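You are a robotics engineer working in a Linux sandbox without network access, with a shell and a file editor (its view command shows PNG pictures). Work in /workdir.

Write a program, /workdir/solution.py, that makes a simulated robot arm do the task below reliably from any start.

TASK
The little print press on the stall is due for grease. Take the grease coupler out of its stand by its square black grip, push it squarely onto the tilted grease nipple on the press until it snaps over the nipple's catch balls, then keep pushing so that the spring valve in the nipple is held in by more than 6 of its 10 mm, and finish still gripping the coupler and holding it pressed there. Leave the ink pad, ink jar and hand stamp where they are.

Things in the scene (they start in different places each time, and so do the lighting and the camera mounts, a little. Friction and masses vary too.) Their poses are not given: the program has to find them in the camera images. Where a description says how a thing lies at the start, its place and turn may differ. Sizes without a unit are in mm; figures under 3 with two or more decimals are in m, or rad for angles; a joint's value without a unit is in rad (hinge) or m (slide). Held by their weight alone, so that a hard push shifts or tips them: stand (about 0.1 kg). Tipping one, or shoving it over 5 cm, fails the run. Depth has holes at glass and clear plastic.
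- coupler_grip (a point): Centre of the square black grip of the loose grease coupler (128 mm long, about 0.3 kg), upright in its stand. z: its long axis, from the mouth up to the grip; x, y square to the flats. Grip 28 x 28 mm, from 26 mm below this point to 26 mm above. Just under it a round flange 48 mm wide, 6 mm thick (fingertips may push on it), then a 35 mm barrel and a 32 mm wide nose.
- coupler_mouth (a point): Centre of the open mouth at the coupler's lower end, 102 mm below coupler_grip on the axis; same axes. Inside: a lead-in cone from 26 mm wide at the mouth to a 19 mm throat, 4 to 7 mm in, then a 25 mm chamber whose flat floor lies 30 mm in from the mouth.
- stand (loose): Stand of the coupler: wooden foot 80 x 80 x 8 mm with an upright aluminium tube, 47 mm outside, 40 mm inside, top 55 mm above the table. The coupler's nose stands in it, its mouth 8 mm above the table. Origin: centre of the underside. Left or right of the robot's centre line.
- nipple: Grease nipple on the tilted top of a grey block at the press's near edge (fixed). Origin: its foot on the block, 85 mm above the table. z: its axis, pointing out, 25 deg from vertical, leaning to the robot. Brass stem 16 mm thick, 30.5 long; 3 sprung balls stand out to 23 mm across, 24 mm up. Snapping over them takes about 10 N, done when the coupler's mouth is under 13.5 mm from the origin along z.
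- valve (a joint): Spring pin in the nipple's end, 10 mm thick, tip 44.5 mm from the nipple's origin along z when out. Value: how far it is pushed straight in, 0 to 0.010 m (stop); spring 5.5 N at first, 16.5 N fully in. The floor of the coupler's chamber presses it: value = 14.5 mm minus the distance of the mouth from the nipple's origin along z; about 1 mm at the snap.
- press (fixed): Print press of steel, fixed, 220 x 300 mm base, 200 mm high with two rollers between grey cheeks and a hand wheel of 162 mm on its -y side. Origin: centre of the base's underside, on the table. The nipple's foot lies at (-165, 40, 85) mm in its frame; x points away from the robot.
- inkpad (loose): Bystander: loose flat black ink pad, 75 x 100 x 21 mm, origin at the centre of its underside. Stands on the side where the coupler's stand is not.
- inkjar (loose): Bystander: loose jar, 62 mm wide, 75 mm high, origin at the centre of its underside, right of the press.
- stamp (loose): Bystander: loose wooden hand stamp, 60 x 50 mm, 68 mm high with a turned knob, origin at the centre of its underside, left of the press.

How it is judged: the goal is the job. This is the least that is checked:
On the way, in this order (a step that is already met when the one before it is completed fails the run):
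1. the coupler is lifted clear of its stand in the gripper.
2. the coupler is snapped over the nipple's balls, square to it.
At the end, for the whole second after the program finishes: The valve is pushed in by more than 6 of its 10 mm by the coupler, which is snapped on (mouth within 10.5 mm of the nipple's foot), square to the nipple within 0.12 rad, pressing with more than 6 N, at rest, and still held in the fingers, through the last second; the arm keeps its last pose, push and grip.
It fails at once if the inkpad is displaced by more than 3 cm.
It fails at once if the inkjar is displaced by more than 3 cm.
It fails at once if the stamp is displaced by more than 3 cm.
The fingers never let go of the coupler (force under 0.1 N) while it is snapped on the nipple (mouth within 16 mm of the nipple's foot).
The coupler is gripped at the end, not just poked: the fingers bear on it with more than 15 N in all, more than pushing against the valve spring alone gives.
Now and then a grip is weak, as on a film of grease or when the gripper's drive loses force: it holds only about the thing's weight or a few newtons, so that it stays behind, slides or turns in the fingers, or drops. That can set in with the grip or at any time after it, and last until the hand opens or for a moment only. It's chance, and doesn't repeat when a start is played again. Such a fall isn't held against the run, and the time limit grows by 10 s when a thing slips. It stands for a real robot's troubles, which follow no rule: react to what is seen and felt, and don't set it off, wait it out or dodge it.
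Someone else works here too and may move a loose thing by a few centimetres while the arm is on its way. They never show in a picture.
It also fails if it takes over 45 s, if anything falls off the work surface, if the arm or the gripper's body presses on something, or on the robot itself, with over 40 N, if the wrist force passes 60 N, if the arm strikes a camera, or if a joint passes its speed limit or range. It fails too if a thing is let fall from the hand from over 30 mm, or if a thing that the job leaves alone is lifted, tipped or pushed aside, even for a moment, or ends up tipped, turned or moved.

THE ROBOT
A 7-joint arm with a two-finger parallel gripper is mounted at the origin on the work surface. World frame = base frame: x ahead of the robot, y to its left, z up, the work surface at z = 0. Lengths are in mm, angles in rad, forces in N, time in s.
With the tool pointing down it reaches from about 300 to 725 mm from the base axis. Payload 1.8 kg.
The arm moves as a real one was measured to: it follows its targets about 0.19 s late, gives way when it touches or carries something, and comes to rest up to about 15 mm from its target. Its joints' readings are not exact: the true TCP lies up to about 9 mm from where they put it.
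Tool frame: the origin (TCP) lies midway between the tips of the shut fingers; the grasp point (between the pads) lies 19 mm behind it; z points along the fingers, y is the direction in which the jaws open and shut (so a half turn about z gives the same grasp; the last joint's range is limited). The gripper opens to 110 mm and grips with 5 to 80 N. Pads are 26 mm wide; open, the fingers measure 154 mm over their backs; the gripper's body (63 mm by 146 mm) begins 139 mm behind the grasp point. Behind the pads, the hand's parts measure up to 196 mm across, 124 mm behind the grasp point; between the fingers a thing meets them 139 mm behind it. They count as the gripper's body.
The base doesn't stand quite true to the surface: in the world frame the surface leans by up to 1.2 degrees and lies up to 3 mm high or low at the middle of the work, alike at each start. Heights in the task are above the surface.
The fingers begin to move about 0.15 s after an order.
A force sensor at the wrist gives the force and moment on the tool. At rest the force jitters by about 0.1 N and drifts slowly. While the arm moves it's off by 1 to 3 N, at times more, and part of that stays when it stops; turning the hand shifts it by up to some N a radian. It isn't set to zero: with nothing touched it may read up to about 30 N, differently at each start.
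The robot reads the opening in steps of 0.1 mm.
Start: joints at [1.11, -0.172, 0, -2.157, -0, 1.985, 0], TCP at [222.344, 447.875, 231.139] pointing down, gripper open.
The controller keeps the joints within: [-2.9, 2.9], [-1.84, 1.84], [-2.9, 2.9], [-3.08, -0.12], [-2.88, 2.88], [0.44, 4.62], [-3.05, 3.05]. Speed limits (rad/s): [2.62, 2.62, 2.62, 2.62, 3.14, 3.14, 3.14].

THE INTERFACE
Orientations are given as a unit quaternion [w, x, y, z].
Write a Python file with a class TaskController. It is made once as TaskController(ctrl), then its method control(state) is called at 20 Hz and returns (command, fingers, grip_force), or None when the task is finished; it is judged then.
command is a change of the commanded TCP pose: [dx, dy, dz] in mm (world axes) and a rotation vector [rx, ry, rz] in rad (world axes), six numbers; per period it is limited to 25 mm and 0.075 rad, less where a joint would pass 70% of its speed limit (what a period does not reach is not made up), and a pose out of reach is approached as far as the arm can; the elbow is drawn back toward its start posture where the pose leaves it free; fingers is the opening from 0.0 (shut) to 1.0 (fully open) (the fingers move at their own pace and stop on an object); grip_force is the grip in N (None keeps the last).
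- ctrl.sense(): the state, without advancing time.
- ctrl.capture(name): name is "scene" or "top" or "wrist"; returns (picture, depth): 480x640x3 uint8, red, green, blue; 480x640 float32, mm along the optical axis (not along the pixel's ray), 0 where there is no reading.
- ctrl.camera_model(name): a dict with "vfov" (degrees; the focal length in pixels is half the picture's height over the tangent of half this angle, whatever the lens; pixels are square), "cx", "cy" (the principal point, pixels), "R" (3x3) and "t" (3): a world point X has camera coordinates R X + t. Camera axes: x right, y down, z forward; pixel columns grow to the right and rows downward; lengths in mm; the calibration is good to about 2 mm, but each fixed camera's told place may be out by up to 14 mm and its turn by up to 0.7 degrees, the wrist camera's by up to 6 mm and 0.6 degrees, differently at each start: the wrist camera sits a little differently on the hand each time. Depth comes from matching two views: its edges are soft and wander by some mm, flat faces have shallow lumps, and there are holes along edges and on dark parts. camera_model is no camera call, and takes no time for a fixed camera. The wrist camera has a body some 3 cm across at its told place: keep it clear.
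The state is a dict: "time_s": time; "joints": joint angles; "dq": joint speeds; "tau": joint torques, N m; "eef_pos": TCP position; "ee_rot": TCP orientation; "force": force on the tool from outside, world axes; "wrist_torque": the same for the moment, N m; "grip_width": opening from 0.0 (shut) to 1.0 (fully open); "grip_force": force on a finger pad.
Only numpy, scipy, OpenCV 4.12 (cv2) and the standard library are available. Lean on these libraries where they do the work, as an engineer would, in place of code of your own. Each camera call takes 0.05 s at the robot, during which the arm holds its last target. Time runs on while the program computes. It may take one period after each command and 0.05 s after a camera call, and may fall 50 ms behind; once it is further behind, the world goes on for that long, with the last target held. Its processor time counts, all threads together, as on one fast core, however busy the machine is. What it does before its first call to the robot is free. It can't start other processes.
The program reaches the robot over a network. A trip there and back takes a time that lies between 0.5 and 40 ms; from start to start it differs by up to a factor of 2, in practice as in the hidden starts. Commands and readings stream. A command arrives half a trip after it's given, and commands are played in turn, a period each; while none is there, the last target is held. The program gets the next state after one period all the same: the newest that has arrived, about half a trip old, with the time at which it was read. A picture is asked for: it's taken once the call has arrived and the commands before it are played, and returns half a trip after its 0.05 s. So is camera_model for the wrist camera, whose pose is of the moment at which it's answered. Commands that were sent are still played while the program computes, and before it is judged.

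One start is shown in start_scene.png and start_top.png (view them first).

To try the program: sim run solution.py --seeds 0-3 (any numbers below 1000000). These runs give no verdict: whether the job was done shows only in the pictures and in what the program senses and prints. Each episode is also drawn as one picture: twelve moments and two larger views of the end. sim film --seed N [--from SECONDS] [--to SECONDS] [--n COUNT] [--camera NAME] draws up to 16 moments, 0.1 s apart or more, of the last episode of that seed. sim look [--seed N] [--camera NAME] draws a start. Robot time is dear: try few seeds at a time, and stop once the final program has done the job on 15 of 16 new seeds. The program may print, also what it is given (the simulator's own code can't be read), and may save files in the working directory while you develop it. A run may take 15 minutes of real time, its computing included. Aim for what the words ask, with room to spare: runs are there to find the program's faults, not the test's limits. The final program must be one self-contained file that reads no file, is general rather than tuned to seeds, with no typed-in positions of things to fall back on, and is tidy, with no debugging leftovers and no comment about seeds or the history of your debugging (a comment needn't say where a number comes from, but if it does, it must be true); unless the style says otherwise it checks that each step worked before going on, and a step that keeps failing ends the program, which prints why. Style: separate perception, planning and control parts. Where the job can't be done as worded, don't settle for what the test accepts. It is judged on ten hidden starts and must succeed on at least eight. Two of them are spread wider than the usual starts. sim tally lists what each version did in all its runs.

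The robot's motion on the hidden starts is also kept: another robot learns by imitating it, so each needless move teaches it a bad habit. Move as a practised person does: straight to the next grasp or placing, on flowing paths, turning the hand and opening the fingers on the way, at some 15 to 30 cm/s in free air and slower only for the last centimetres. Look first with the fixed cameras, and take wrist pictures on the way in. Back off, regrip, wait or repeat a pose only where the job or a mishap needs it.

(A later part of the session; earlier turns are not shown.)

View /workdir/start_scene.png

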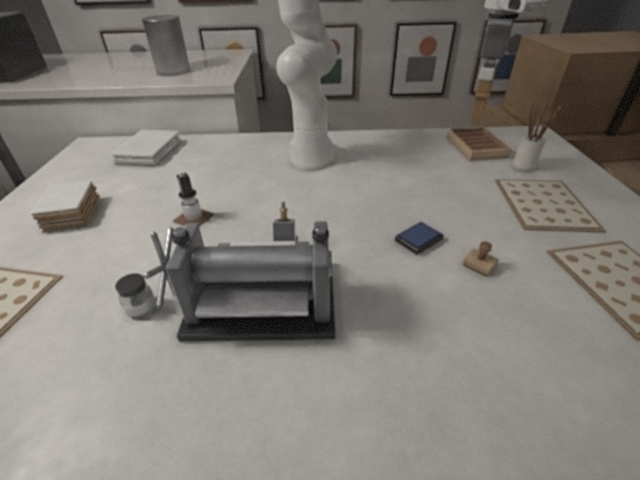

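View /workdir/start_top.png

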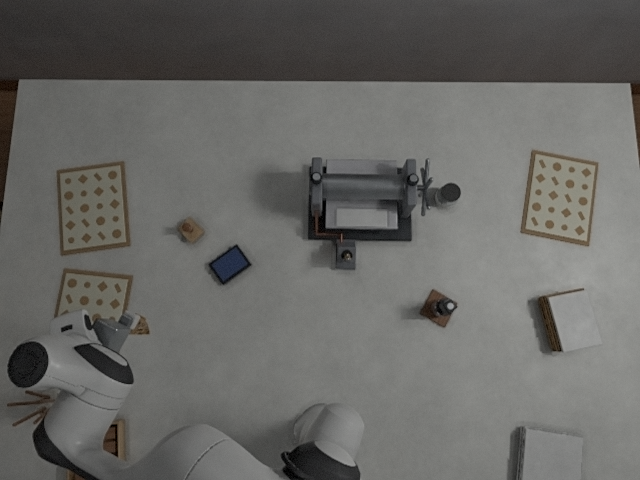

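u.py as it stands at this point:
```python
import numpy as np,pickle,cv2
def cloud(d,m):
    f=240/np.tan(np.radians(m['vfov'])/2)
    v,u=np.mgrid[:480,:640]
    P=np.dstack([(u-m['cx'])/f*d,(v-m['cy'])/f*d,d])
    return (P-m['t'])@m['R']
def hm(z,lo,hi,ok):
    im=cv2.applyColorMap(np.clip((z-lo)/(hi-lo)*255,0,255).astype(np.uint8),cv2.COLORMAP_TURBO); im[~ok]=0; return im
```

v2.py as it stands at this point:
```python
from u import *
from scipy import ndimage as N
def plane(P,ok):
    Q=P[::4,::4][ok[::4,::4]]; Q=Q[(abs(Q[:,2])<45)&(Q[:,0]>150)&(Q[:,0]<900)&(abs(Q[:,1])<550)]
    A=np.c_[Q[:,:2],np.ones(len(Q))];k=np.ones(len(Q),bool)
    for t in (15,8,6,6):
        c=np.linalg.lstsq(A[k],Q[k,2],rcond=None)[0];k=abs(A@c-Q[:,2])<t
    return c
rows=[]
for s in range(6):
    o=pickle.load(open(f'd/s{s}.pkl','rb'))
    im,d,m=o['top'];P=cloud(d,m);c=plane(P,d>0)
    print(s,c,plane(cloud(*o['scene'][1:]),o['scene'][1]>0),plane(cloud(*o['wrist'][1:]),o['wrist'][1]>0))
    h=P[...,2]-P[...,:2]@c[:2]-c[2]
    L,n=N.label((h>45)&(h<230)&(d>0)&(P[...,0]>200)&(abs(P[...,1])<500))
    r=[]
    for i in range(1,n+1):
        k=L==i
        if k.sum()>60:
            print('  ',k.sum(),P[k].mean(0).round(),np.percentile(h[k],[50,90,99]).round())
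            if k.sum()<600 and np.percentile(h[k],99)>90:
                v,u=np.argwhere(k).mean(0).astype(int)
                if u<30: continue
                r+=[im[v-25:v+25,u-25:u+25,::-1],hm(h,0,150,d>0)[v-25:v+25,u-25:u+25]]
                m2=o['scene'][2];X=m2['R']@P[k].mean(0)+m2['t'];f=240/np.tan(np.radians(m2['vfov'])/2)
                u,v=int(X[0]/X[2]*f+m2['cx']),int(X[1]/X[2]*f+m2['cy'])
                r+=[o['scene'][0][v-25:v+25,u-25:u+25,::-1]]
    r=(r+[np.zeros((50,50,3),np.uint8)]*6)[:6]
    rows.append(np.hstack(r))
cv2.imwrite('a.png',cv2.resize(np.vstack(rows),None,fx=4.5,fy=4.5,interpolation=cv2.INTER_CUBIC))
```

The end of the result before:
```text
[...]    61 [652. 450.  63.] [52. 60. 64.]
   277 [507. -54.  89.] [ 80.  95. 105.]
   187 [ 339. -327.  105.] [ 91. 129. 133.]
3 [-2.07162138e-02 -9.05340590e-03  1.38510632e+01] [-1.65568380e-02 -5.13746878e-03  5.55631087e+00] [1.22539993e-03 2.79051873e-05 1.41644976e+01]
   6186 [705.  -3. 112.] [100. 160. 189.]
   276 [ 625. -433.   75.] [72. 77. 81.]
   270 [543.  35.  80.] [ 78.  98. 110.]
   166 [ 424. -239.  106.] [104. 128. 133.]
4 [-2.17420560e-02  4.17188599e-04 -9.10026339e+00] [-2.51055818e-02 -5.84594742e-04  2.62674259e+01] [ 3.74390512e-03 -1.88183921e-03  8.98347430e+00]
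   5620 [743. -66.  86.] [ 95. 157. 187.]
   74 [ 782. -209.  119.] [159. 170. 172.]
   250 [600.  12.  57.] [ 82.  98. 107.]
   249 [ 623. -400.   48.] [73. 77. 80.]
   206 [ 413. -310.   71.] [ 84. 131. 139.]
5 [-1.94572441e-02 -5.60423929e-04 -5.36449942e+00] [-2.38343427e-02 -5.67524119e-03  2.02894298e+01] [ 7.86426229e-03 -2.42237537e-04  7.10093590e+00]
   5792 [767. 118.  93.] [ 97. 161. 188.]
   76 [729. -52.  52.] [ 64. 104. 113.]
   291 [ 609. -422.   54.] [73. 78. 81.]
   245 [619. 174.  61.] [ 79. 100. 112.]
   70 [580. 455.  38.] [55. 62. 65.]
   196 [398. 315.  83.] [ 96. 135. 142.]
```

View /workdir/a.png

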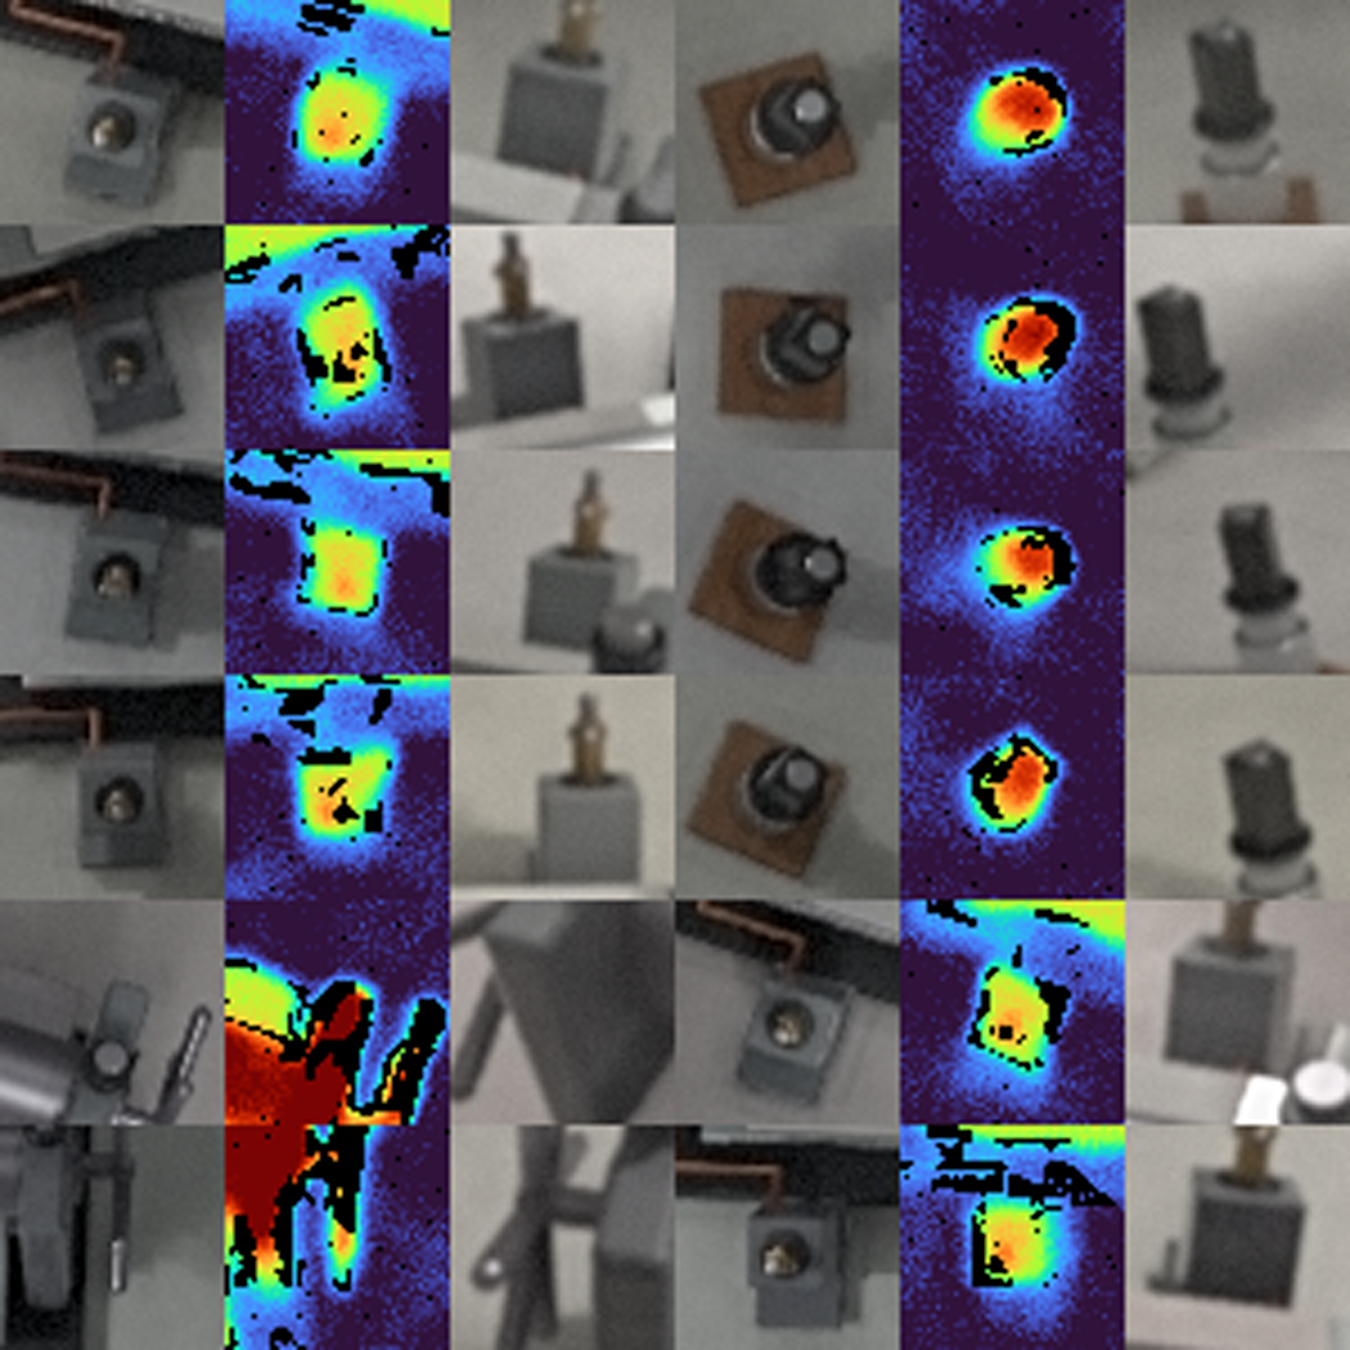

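```bash
cd /workdir; cat > v3.py <<'E'
from u import *
from v2 import plane
from scipy import ndimage as N
from scipy.optimize import least_squares
allp=[];allc=[]
for s in range(6):
    o=pickle.load(open(f'd/s{s}.pkl','rb'))
    im,d,m=o['top'];P=cloud(d,m);c=plane(P,d>0)
    h=P[...,2]-P[...,:2]@c[:2]-c[2]
    L,n=N.label((h>45)&(h<230)&(d>0)&(P[...,0]>200)&(abs(P[...,1])<500))
    sz=np.bincount(L.ravel());sz[0]=0;k=L==sz.argmax()
    Q=np.dstack([P[...,:2]+h[...,None]*c[:2],h])
    A=Q[k&(h>135)];mu=A[:,:2].mean(0);e=np.linalg.svd(A[:,:2]-mu,full_matrices=False)[2][1];e*=np.sign(e[0]);y0=np.arctan2(e[1],e[0])
    B=A[abs((A[:,:2]-mu)@[-e[1],e[0]])<75]
    r=least_squares(lambda p:np.hypot((B[:,:2]-mu)@[np.cos(p[0]),np.sin(p[0])]-p[1],B[:,2]-p[2])-p[3],[y0,0,125,35],loss='soft_l1').x
    for i in range(1,n+1):
        kk=L==i
        if 200<kk.sum()<400 and 100<np.percentile(h[kk],99)<115: b=Q[kk&(h>65)].mean(0)
    y=r[0];Rz=np.array([[np.cos(y),-np.sin(y)],[np.sin(y),np.cos(y)]])
    print('yaw',np.degrees([y0,y]),r[1:],(b[:2]-mu)@Rz)
    W=np.dstack([(Q[...,:2]-b[:2])@Rz+[-165,40],h]);k=(d>0)&(abs(W[...,0])<240)&(abs(W[...,1])<240)
    allp.append(W[k]);allc.append(im[k])
W=np.vstack(allp);C=np.vstack(allc);o=np.argsort(W[:,2]);W=W[o];C=C[o]
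a=np.zeros((960,960,3),np.uint8);b=a.copy();H=hm(W[:,2:],0,200,np.ones((len(W),1),bool))[:,0]
for w,c,hh in zip(W,C,H):
    p=(int(480-2*w[1]),int(480-2*w[0]));cv2.circle(a,p,2,c[::-1].tolist(),-1);cv2.circle(b,p,2,hh.tolist(),-1)
cv2.imwrite('a.png',np.hstack([a,b]))
E
python3 v3.py | grep yaw
cat > probe2.py <<'E'
import numpy as np, pickle
from scipy.spatial.transform import Rotation as R, Slerp
def down(y): return R.from_euler('z',y,degrees=True)*R.from_euler('x',180,degrees=True)
class TaskController:
    def __init__(s, ctrl):
        s.c=ctrl; s.g=s.run(); s.log=[]; s.pics=[]
    def pic(s):
        t0=s.c.sense(); a=s.c.capture('wrist'); t1=s.c.sense(); m=s.c.camera_model('wrist'); t2=s.c.sense()
        print(t0['time_s'],t1['time_s'],t2['time_s'])
        s.pics.append((a[0],a[1],m,t0,t1,t2))
    def move(s,p,r,T,hold=1.0,pics=()):
        p0,r0=s.p,s.r;n=int(T*20);sl=Slerp([0,1],R.concatenate([r0,r]))
        for i in range(1,n+1):
            u=i/n;u=u*u*(3-2*u);pp=p0+(np.array(p)-p0)*u;rr=sl(u)
            c=np.r_[pp-s.p,(rr*s.r.inv()).as_rotvec()];s.p,s.r=pp,rr
            yield c
            if i in pics: s.pic()
        for i in range(int(hold*20)): yield np.zeros(6)
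        print('err',(s.st['eef_pos']-s.p).round(1),(R.from_quat(s.st['ee_rot'],scalar_first=True)*s.r.inv()).as_rotvec().round(3))
    def run(s):
        s.p=s.st['eef_pos'];s.r=R.from_quat(s.st['ee_rot'],scalar_first=True);s.f=1
        s.pic(); s.f=0.7
        yield from s.move([395,-215,230],down(64),3.5,pics=(40,50,58))
        s.pic()
        yield from s.move([395,-215,165],down(64),1)
        s.pic()
        y=-14;ax=R.from_euler('z',y,degrees=True)*R.from_euler('y',-25,degrees=True);z=ax.apply([0,0,1])
        s.f=0.26
        yield from s.move(np.array([587,35,85])+z*190,ax*down(90),2.5)
        s.pic()
        yield from s.move(np.array([587,35,85])+z*140,ax*down(90),1)
        s.pic()
        for d in ([10,0,0],[0,10,0],[0,0,10],[-10,0,0],[0,-10,0],[0,0,-10]):
            yield from s.move(s.p+d,s.r,1,0.4)
    def control(s, st):
        s.st=st;c=next(s.g,None)
        s.log.append((st,s.p,s.r.as_quat()))
        if c is None:
            pickle.dump((s.log,s.pics),open('d/e0.pkl','wb'));return None
        return c,s.f,40
E
sim run probe2.py --seeds 0
cat > v4.py <<'E'
from u import *
log,pics=pickle.load(open('d/e0.pkl','rb'))
t=[np.vstack([p[0][...,::-1],hm(cloud(p[1],p[2])[...,2],0,160,p[1]>0)]) for p in pics[2:]]
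cv2.imwrite('b.png',np.vstack([np.hstack(t[:3]),np.hstack(t[3:])]))
E
python3 v4.py; python3 -c "import matplotlib"
```

View /workdir/a.png

View /workdir/b.png

```text
yaw [-18.14981809 -18.1022519 ] [  5.67736968 118.77700746  33.14097598] [-172.57466812   32.2119983 ]
yaw [15.81249665 14.02301585] [  5.0544985  121.51114747  32.51745672] [-168.31908293   34.45595047]
yaw [-13.11027744 -12.0924164 ] [  4.45816202 122.59898382  30.00413763] [-172.62020052   53.70307817]
yaw [4.45935935 6.48947798] [  7.47237576 118.55422592  32.31013363] [-170.49227968   47.55471885]
yaw [-17.4704392  -10.16910501] [ 10.73418763 114.82925558  39.14948984] [-168.40530717   40.50865167]
yaw [-6.05613351 -6.35940044] [  5.87286934 124.74332687  26.80492053] [-168.09891374   43.50492417]
seed 0: ran (22.68 s)
  peaks (forces smoothed over 0.04 s; joint_speed as a share of its limit): {'wrist_N': 2.65, 'joint_speed': 0.21}
  printed:
    0.0 0.0667 0.1
    2.1 2.1917 2.225
    2.725 2.8083 2.8417
    3.2417 3.3333 3.3667
    err [-5.4  1.1  0.1] [-0.007  0.013 -0.006]
    4.9667 5.05 5.0833
    err [-2.2 -1.5  3.5] [-0.009  0.018 -0.006]
    7.0833 7.175 7.2083
    err [-0.6 -0.  -3.1] [0.003 0.017 0.004]
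    10.7083 10.7917 10.825
    err [-1.4 -1.2  0.1] [-0.     0.015  0.001]
    12.825 12.9167 12.95
    err [-5.4 -2.  -1.4] [-0.001  0.014  0.001]
    err [-4.4 -1.7 -1.2] [0.001 0.01  0.003]
    err [ 1.9  1.3 -2.5] [ 0.009 -0.005  0.005]
    err [11.1  3.9 -1.5] [ 0.012 -0.006  0.009]
    err [10.3  4.  -1.7] [ 0.015 -0.006 -0.007]
    err [ 3.8  2.  -0.4] [ 0.008  0.009 -0.004]
seed 0 drawn, picture: /workdir/pics/film_7_0.png
1 run
Traceback (most recent call last):
  File "<string>", line 1, in <module>
    import matplotlib
ModuleNotFoundError: No module named 'matplotlib'
```

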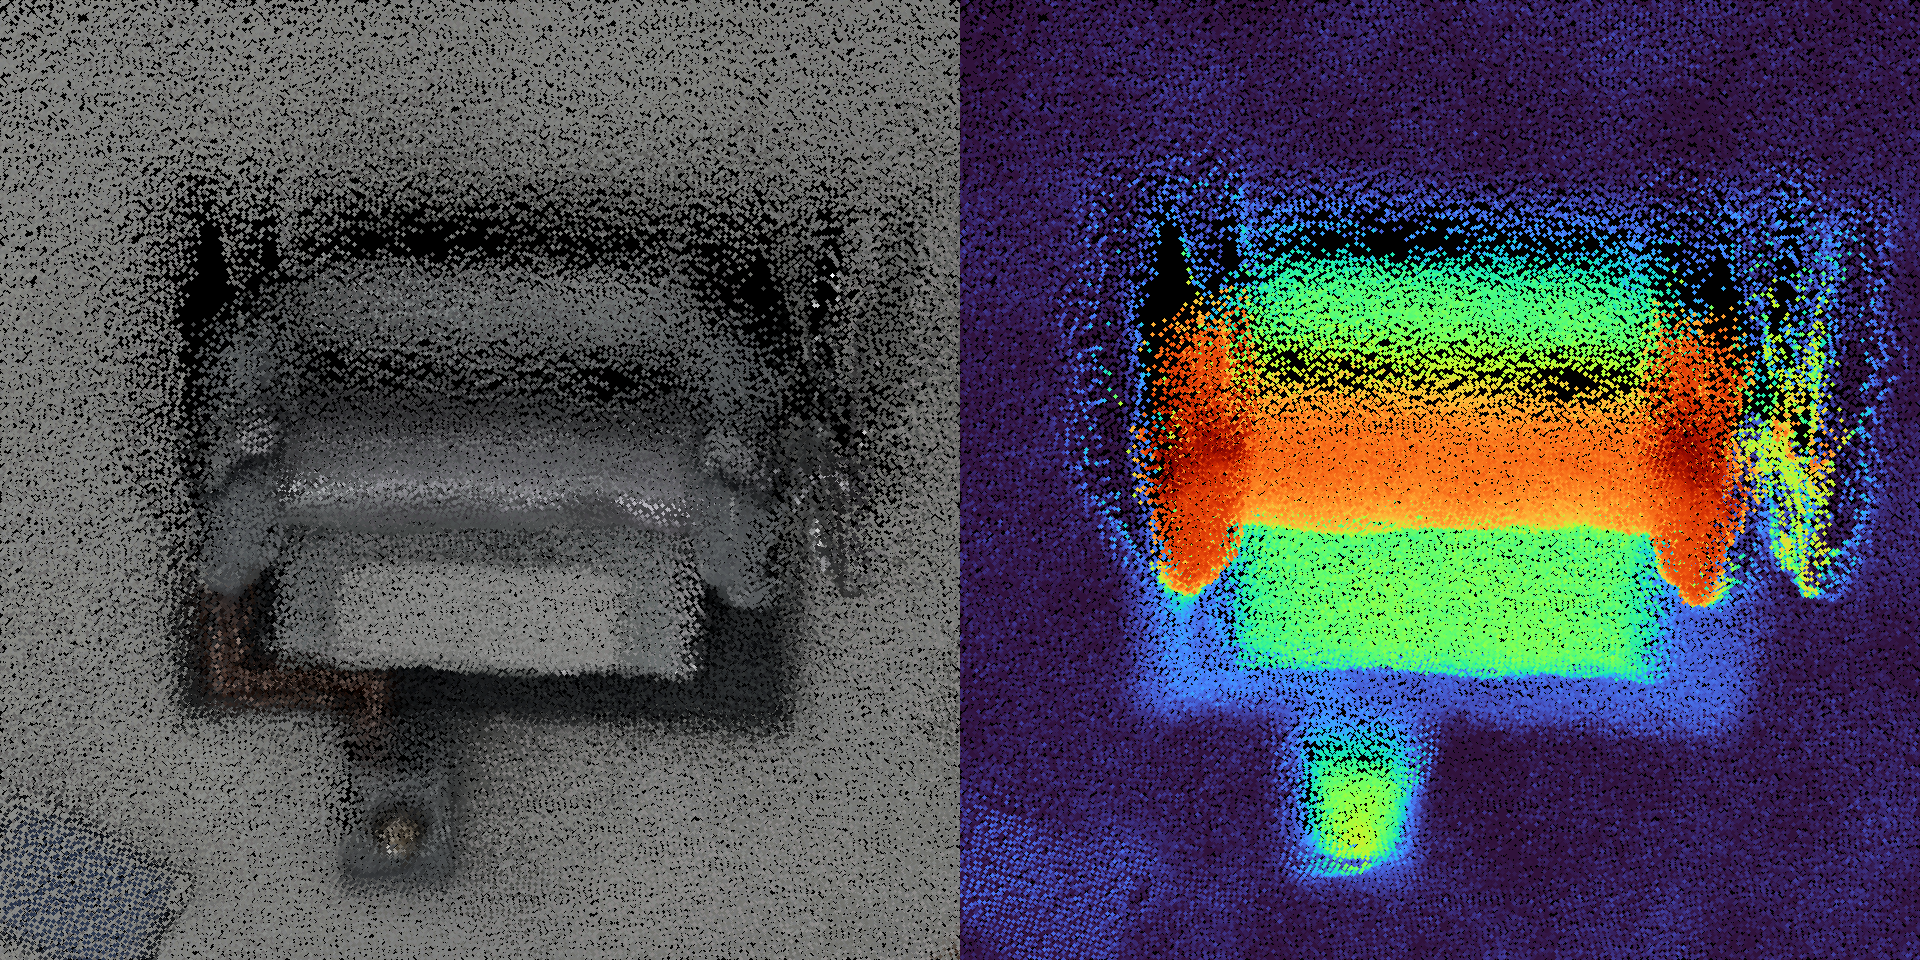

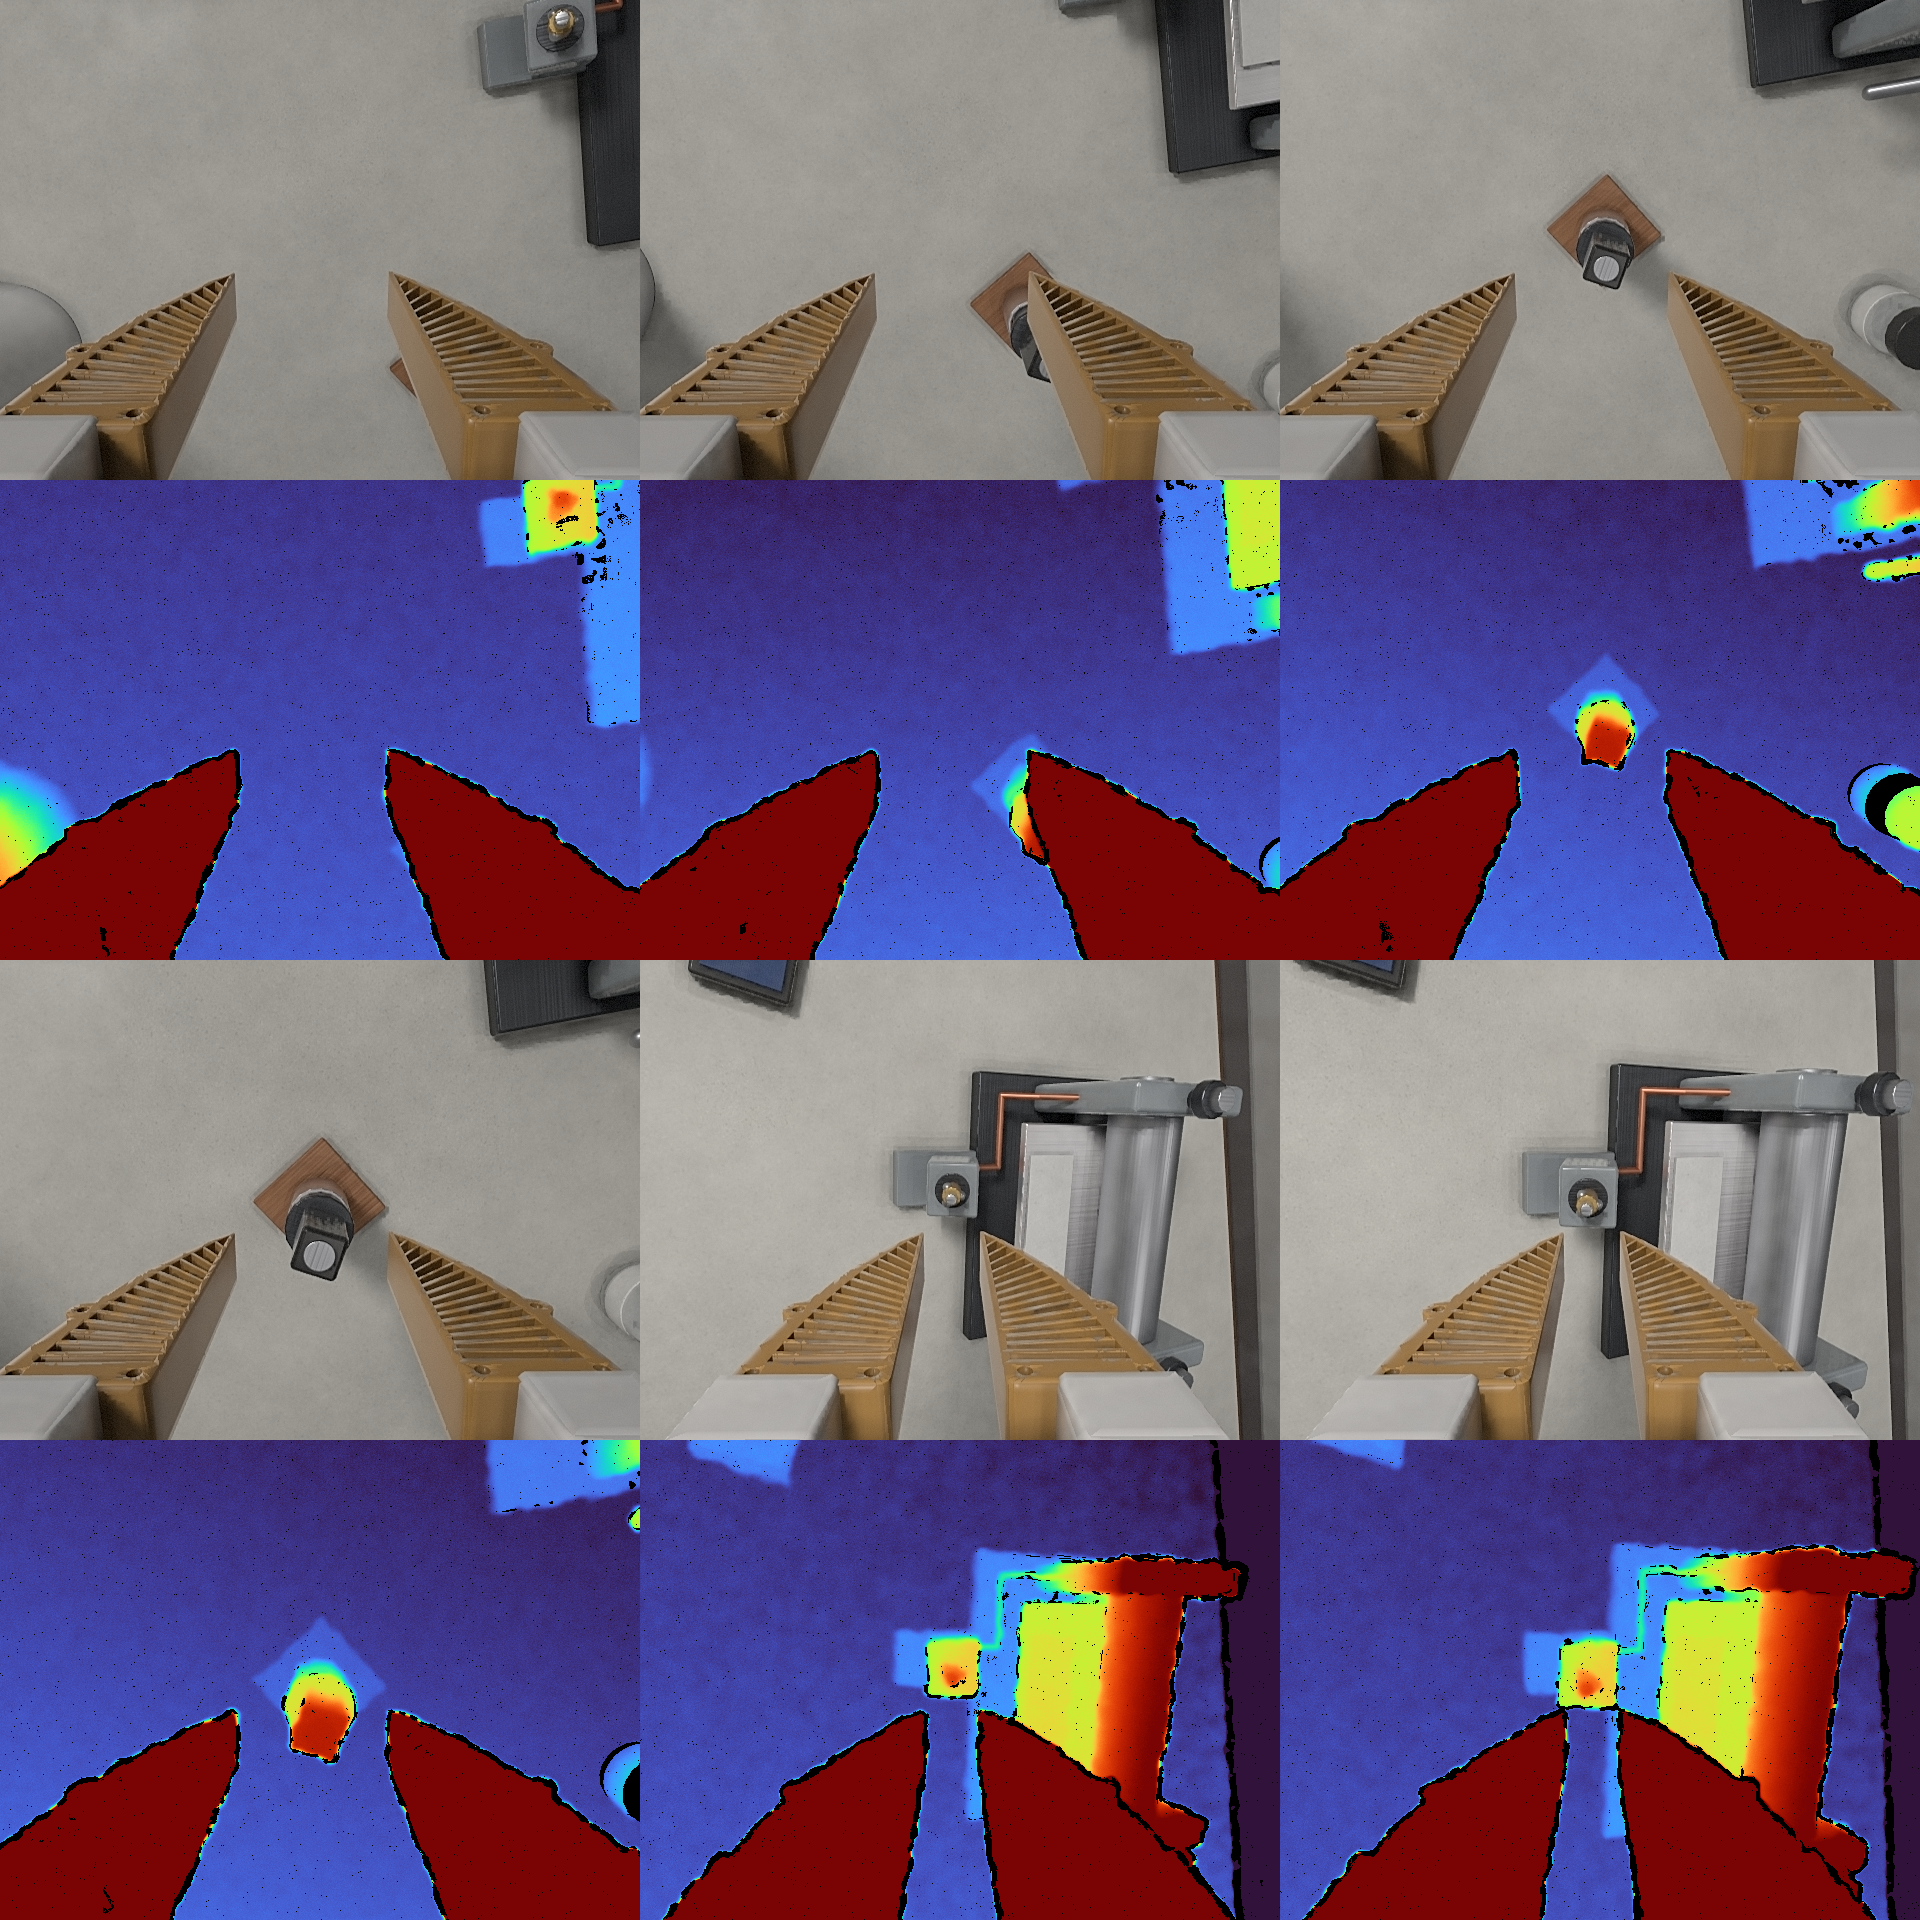

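```bash
cd /workdir; cat >> u.py <<'E'
from scipy.spatial.transform import Rotation as R
np.set_printoptions(precision=3,suppress=True,linewidth=200)
DH=[(0,333,0),(0,0,-1),(0,316,1),(82.5,0,1),(-82.5,384,-1),(0,0,1),(88,0,1)]
def fk(q):
    T=np.eye(4);out=[]
    for (a,d,al),t in zip(DH,q):
        al*=np.pi/2;c,s,ca,sa=np.cos(t),np.sin(t),np.cos(al),np.sin(al)
        T=T@np.array([[c,-s,0,a],[s*ca,c*ca,-sa,-d*sa],[s*sa,c*sa,ca,d*ca],[0,0,0,1]]);out.append(T)
    return out
def jac(q,p):
    return np.array([np.r_[np.cross(T[:3,2],p-T[:3,3]),T[:3,2]] for T in fk(q)]).T
def rot(st): return R.from_quat(st['ee_rot'],scalar_first=True)
def plot(series,fn,W=1800,H=200):
    ims=[]
    for name,t,Y in series:
        Y=np.array(Y,float).reshape(len(t),-1);im=np.full((H,W,3),255,np.uint8);lo,hi=Y.min(),Y.max()+1e-9;t=np.array(t)
        X=lambda t:(t-series[0][1][0])/(series[0][1][-1]-series[0][1][0])*(W-1);f=lambda y:H-5-(y-lo)/(hi-lo)*(H-10)
        for k in range(int(t[0])+1,int(t[-1])+1): cv2.line(im,(int(X(k)),0),(int(X(k)),H),(225,)*3);cv2.putText(im,str(k),(int(X(k)),H-3),0,.4,(0,0,0))
        cv2.line(im,(0,int(f(0))),(W,int(f(0))),(170,)*3)
        for y,c in zip(Y.T,[(0,0,255),(0,160,0),(255,0,0),(0,0,0),(200,0,200),(0,180,220),(200,200,0)]): cv2.polylines(im,[np.c_[X(t),f(y)].astype(np.int32)],False,c,1,cv2.LINE_AA)
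        cv2.putText(im,f'{name} [{lo:.3f},{hi:.3f}]',(5,15),0,.5,(0,0,0));im[-1]=0;ims.append(im)
    cv2.imwrite(fn,np.vstack(ims))
E
cat > v5.py <<'E'
from u import *
log,pics=pickle.load(open('d/e0.pkl','rb'))
for st,_,_ in log[::120]:
    T=fk(st['joints'])[-1];print(T[:3,:3].T@(st['eef_pos']-T[:3,3]),R.from_matrix(T[:3,:3].T@rot(st).as_matrix()).as_rotvec())
t=[l[0]['time_s'] for l in log]
e=np.array([np.r_[p-st['eef_pos'],(R.from_quat(r)*rot(st).inv()).as_rotvec()] for st,p,r in log])
eq=np.array([np.linalg.pinv(jac(l[0]['joints'],l[0]['eef_pos']))@x for l,x in zip(log,e)])
dq=np.array([l[0]['dq'] for l in log])
plot([(f'j{j+1} err,dq*.2',t,np.clip(np.c_[eq[:,j],dq[:,j]*.2],-.03,.03)) for j in range(7)]+[('F',t,[l[0]['force']-log[0][0]['force'] for l in log])],'a.png')
z=[cv2.resize(pics[i][0][190:340,230:400,::-1],None,fx=5,fy=5,interpolation=cv2.INTER_CUBIC) for i in (5,7)]
z2=[cv2.resize(hm(pics[i][1],lo,lo+120,pics[i][1]>0)[190:340,230:400],None,fx=5,fy=5,interpolation=0) for i,lo in ((5,200),(7,290))]
cv2.imwrite('b.png',np.vstack([np.hstack(z),np.hstack(z2)]))
import io,contextlib
with contextlib.redirect_stdout(io.StringIO()): from v2 import plane
for p in pics: print(plane(cloud(p[1],p[2]),p[1]>0),p[5]['grip_width']*110, rot(p[5]).inv().apply(-p[2]['R'].T@p[2]['t']-p[5]['eef_pos']))
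E
python3 v5.py
```

View /workdir/a.png

View /workdir/b.png

```text
[ -0.   -0.  348.3] [ 0. -0. -0.]
[  0.   -0.  348.3] [ 0.  0. -0.]
[  0.   -0.  348.3] [ 0.  0. -0.]
[  0.   -0.  348.3] [ 0.  0. -0.]
[-0.001  0.002 12.128] 109.94823529411764 [  76.131    4.055 -221.614]
[-0.002 -0.012 12.296] 77.02588235294118 [  76.132    4.056 -221.619]
[-0.01  -0.017 13.948] 77.02588235294118 [  76.13     4.053 -221.61 ]
[-0.015 -0.029 11.25 ] 77.02588235294118 [  76.122    4.055 -221.621]
[-0.023 -0.024 13.611] 77.02588235294118 [  76.128    4.057 -221.62 ]
[-0.023 -0.023 14.14 ] 77.02588235294118 [  76.132    4.058 -221.614]
[-0.011 -0.018 16.289] 28.57411764705882 [  76.132    4.056 -221.616]
[-0.011 -0.016 16.046] 28.57411764705882 [  76.132    4.058 -221.617]
```

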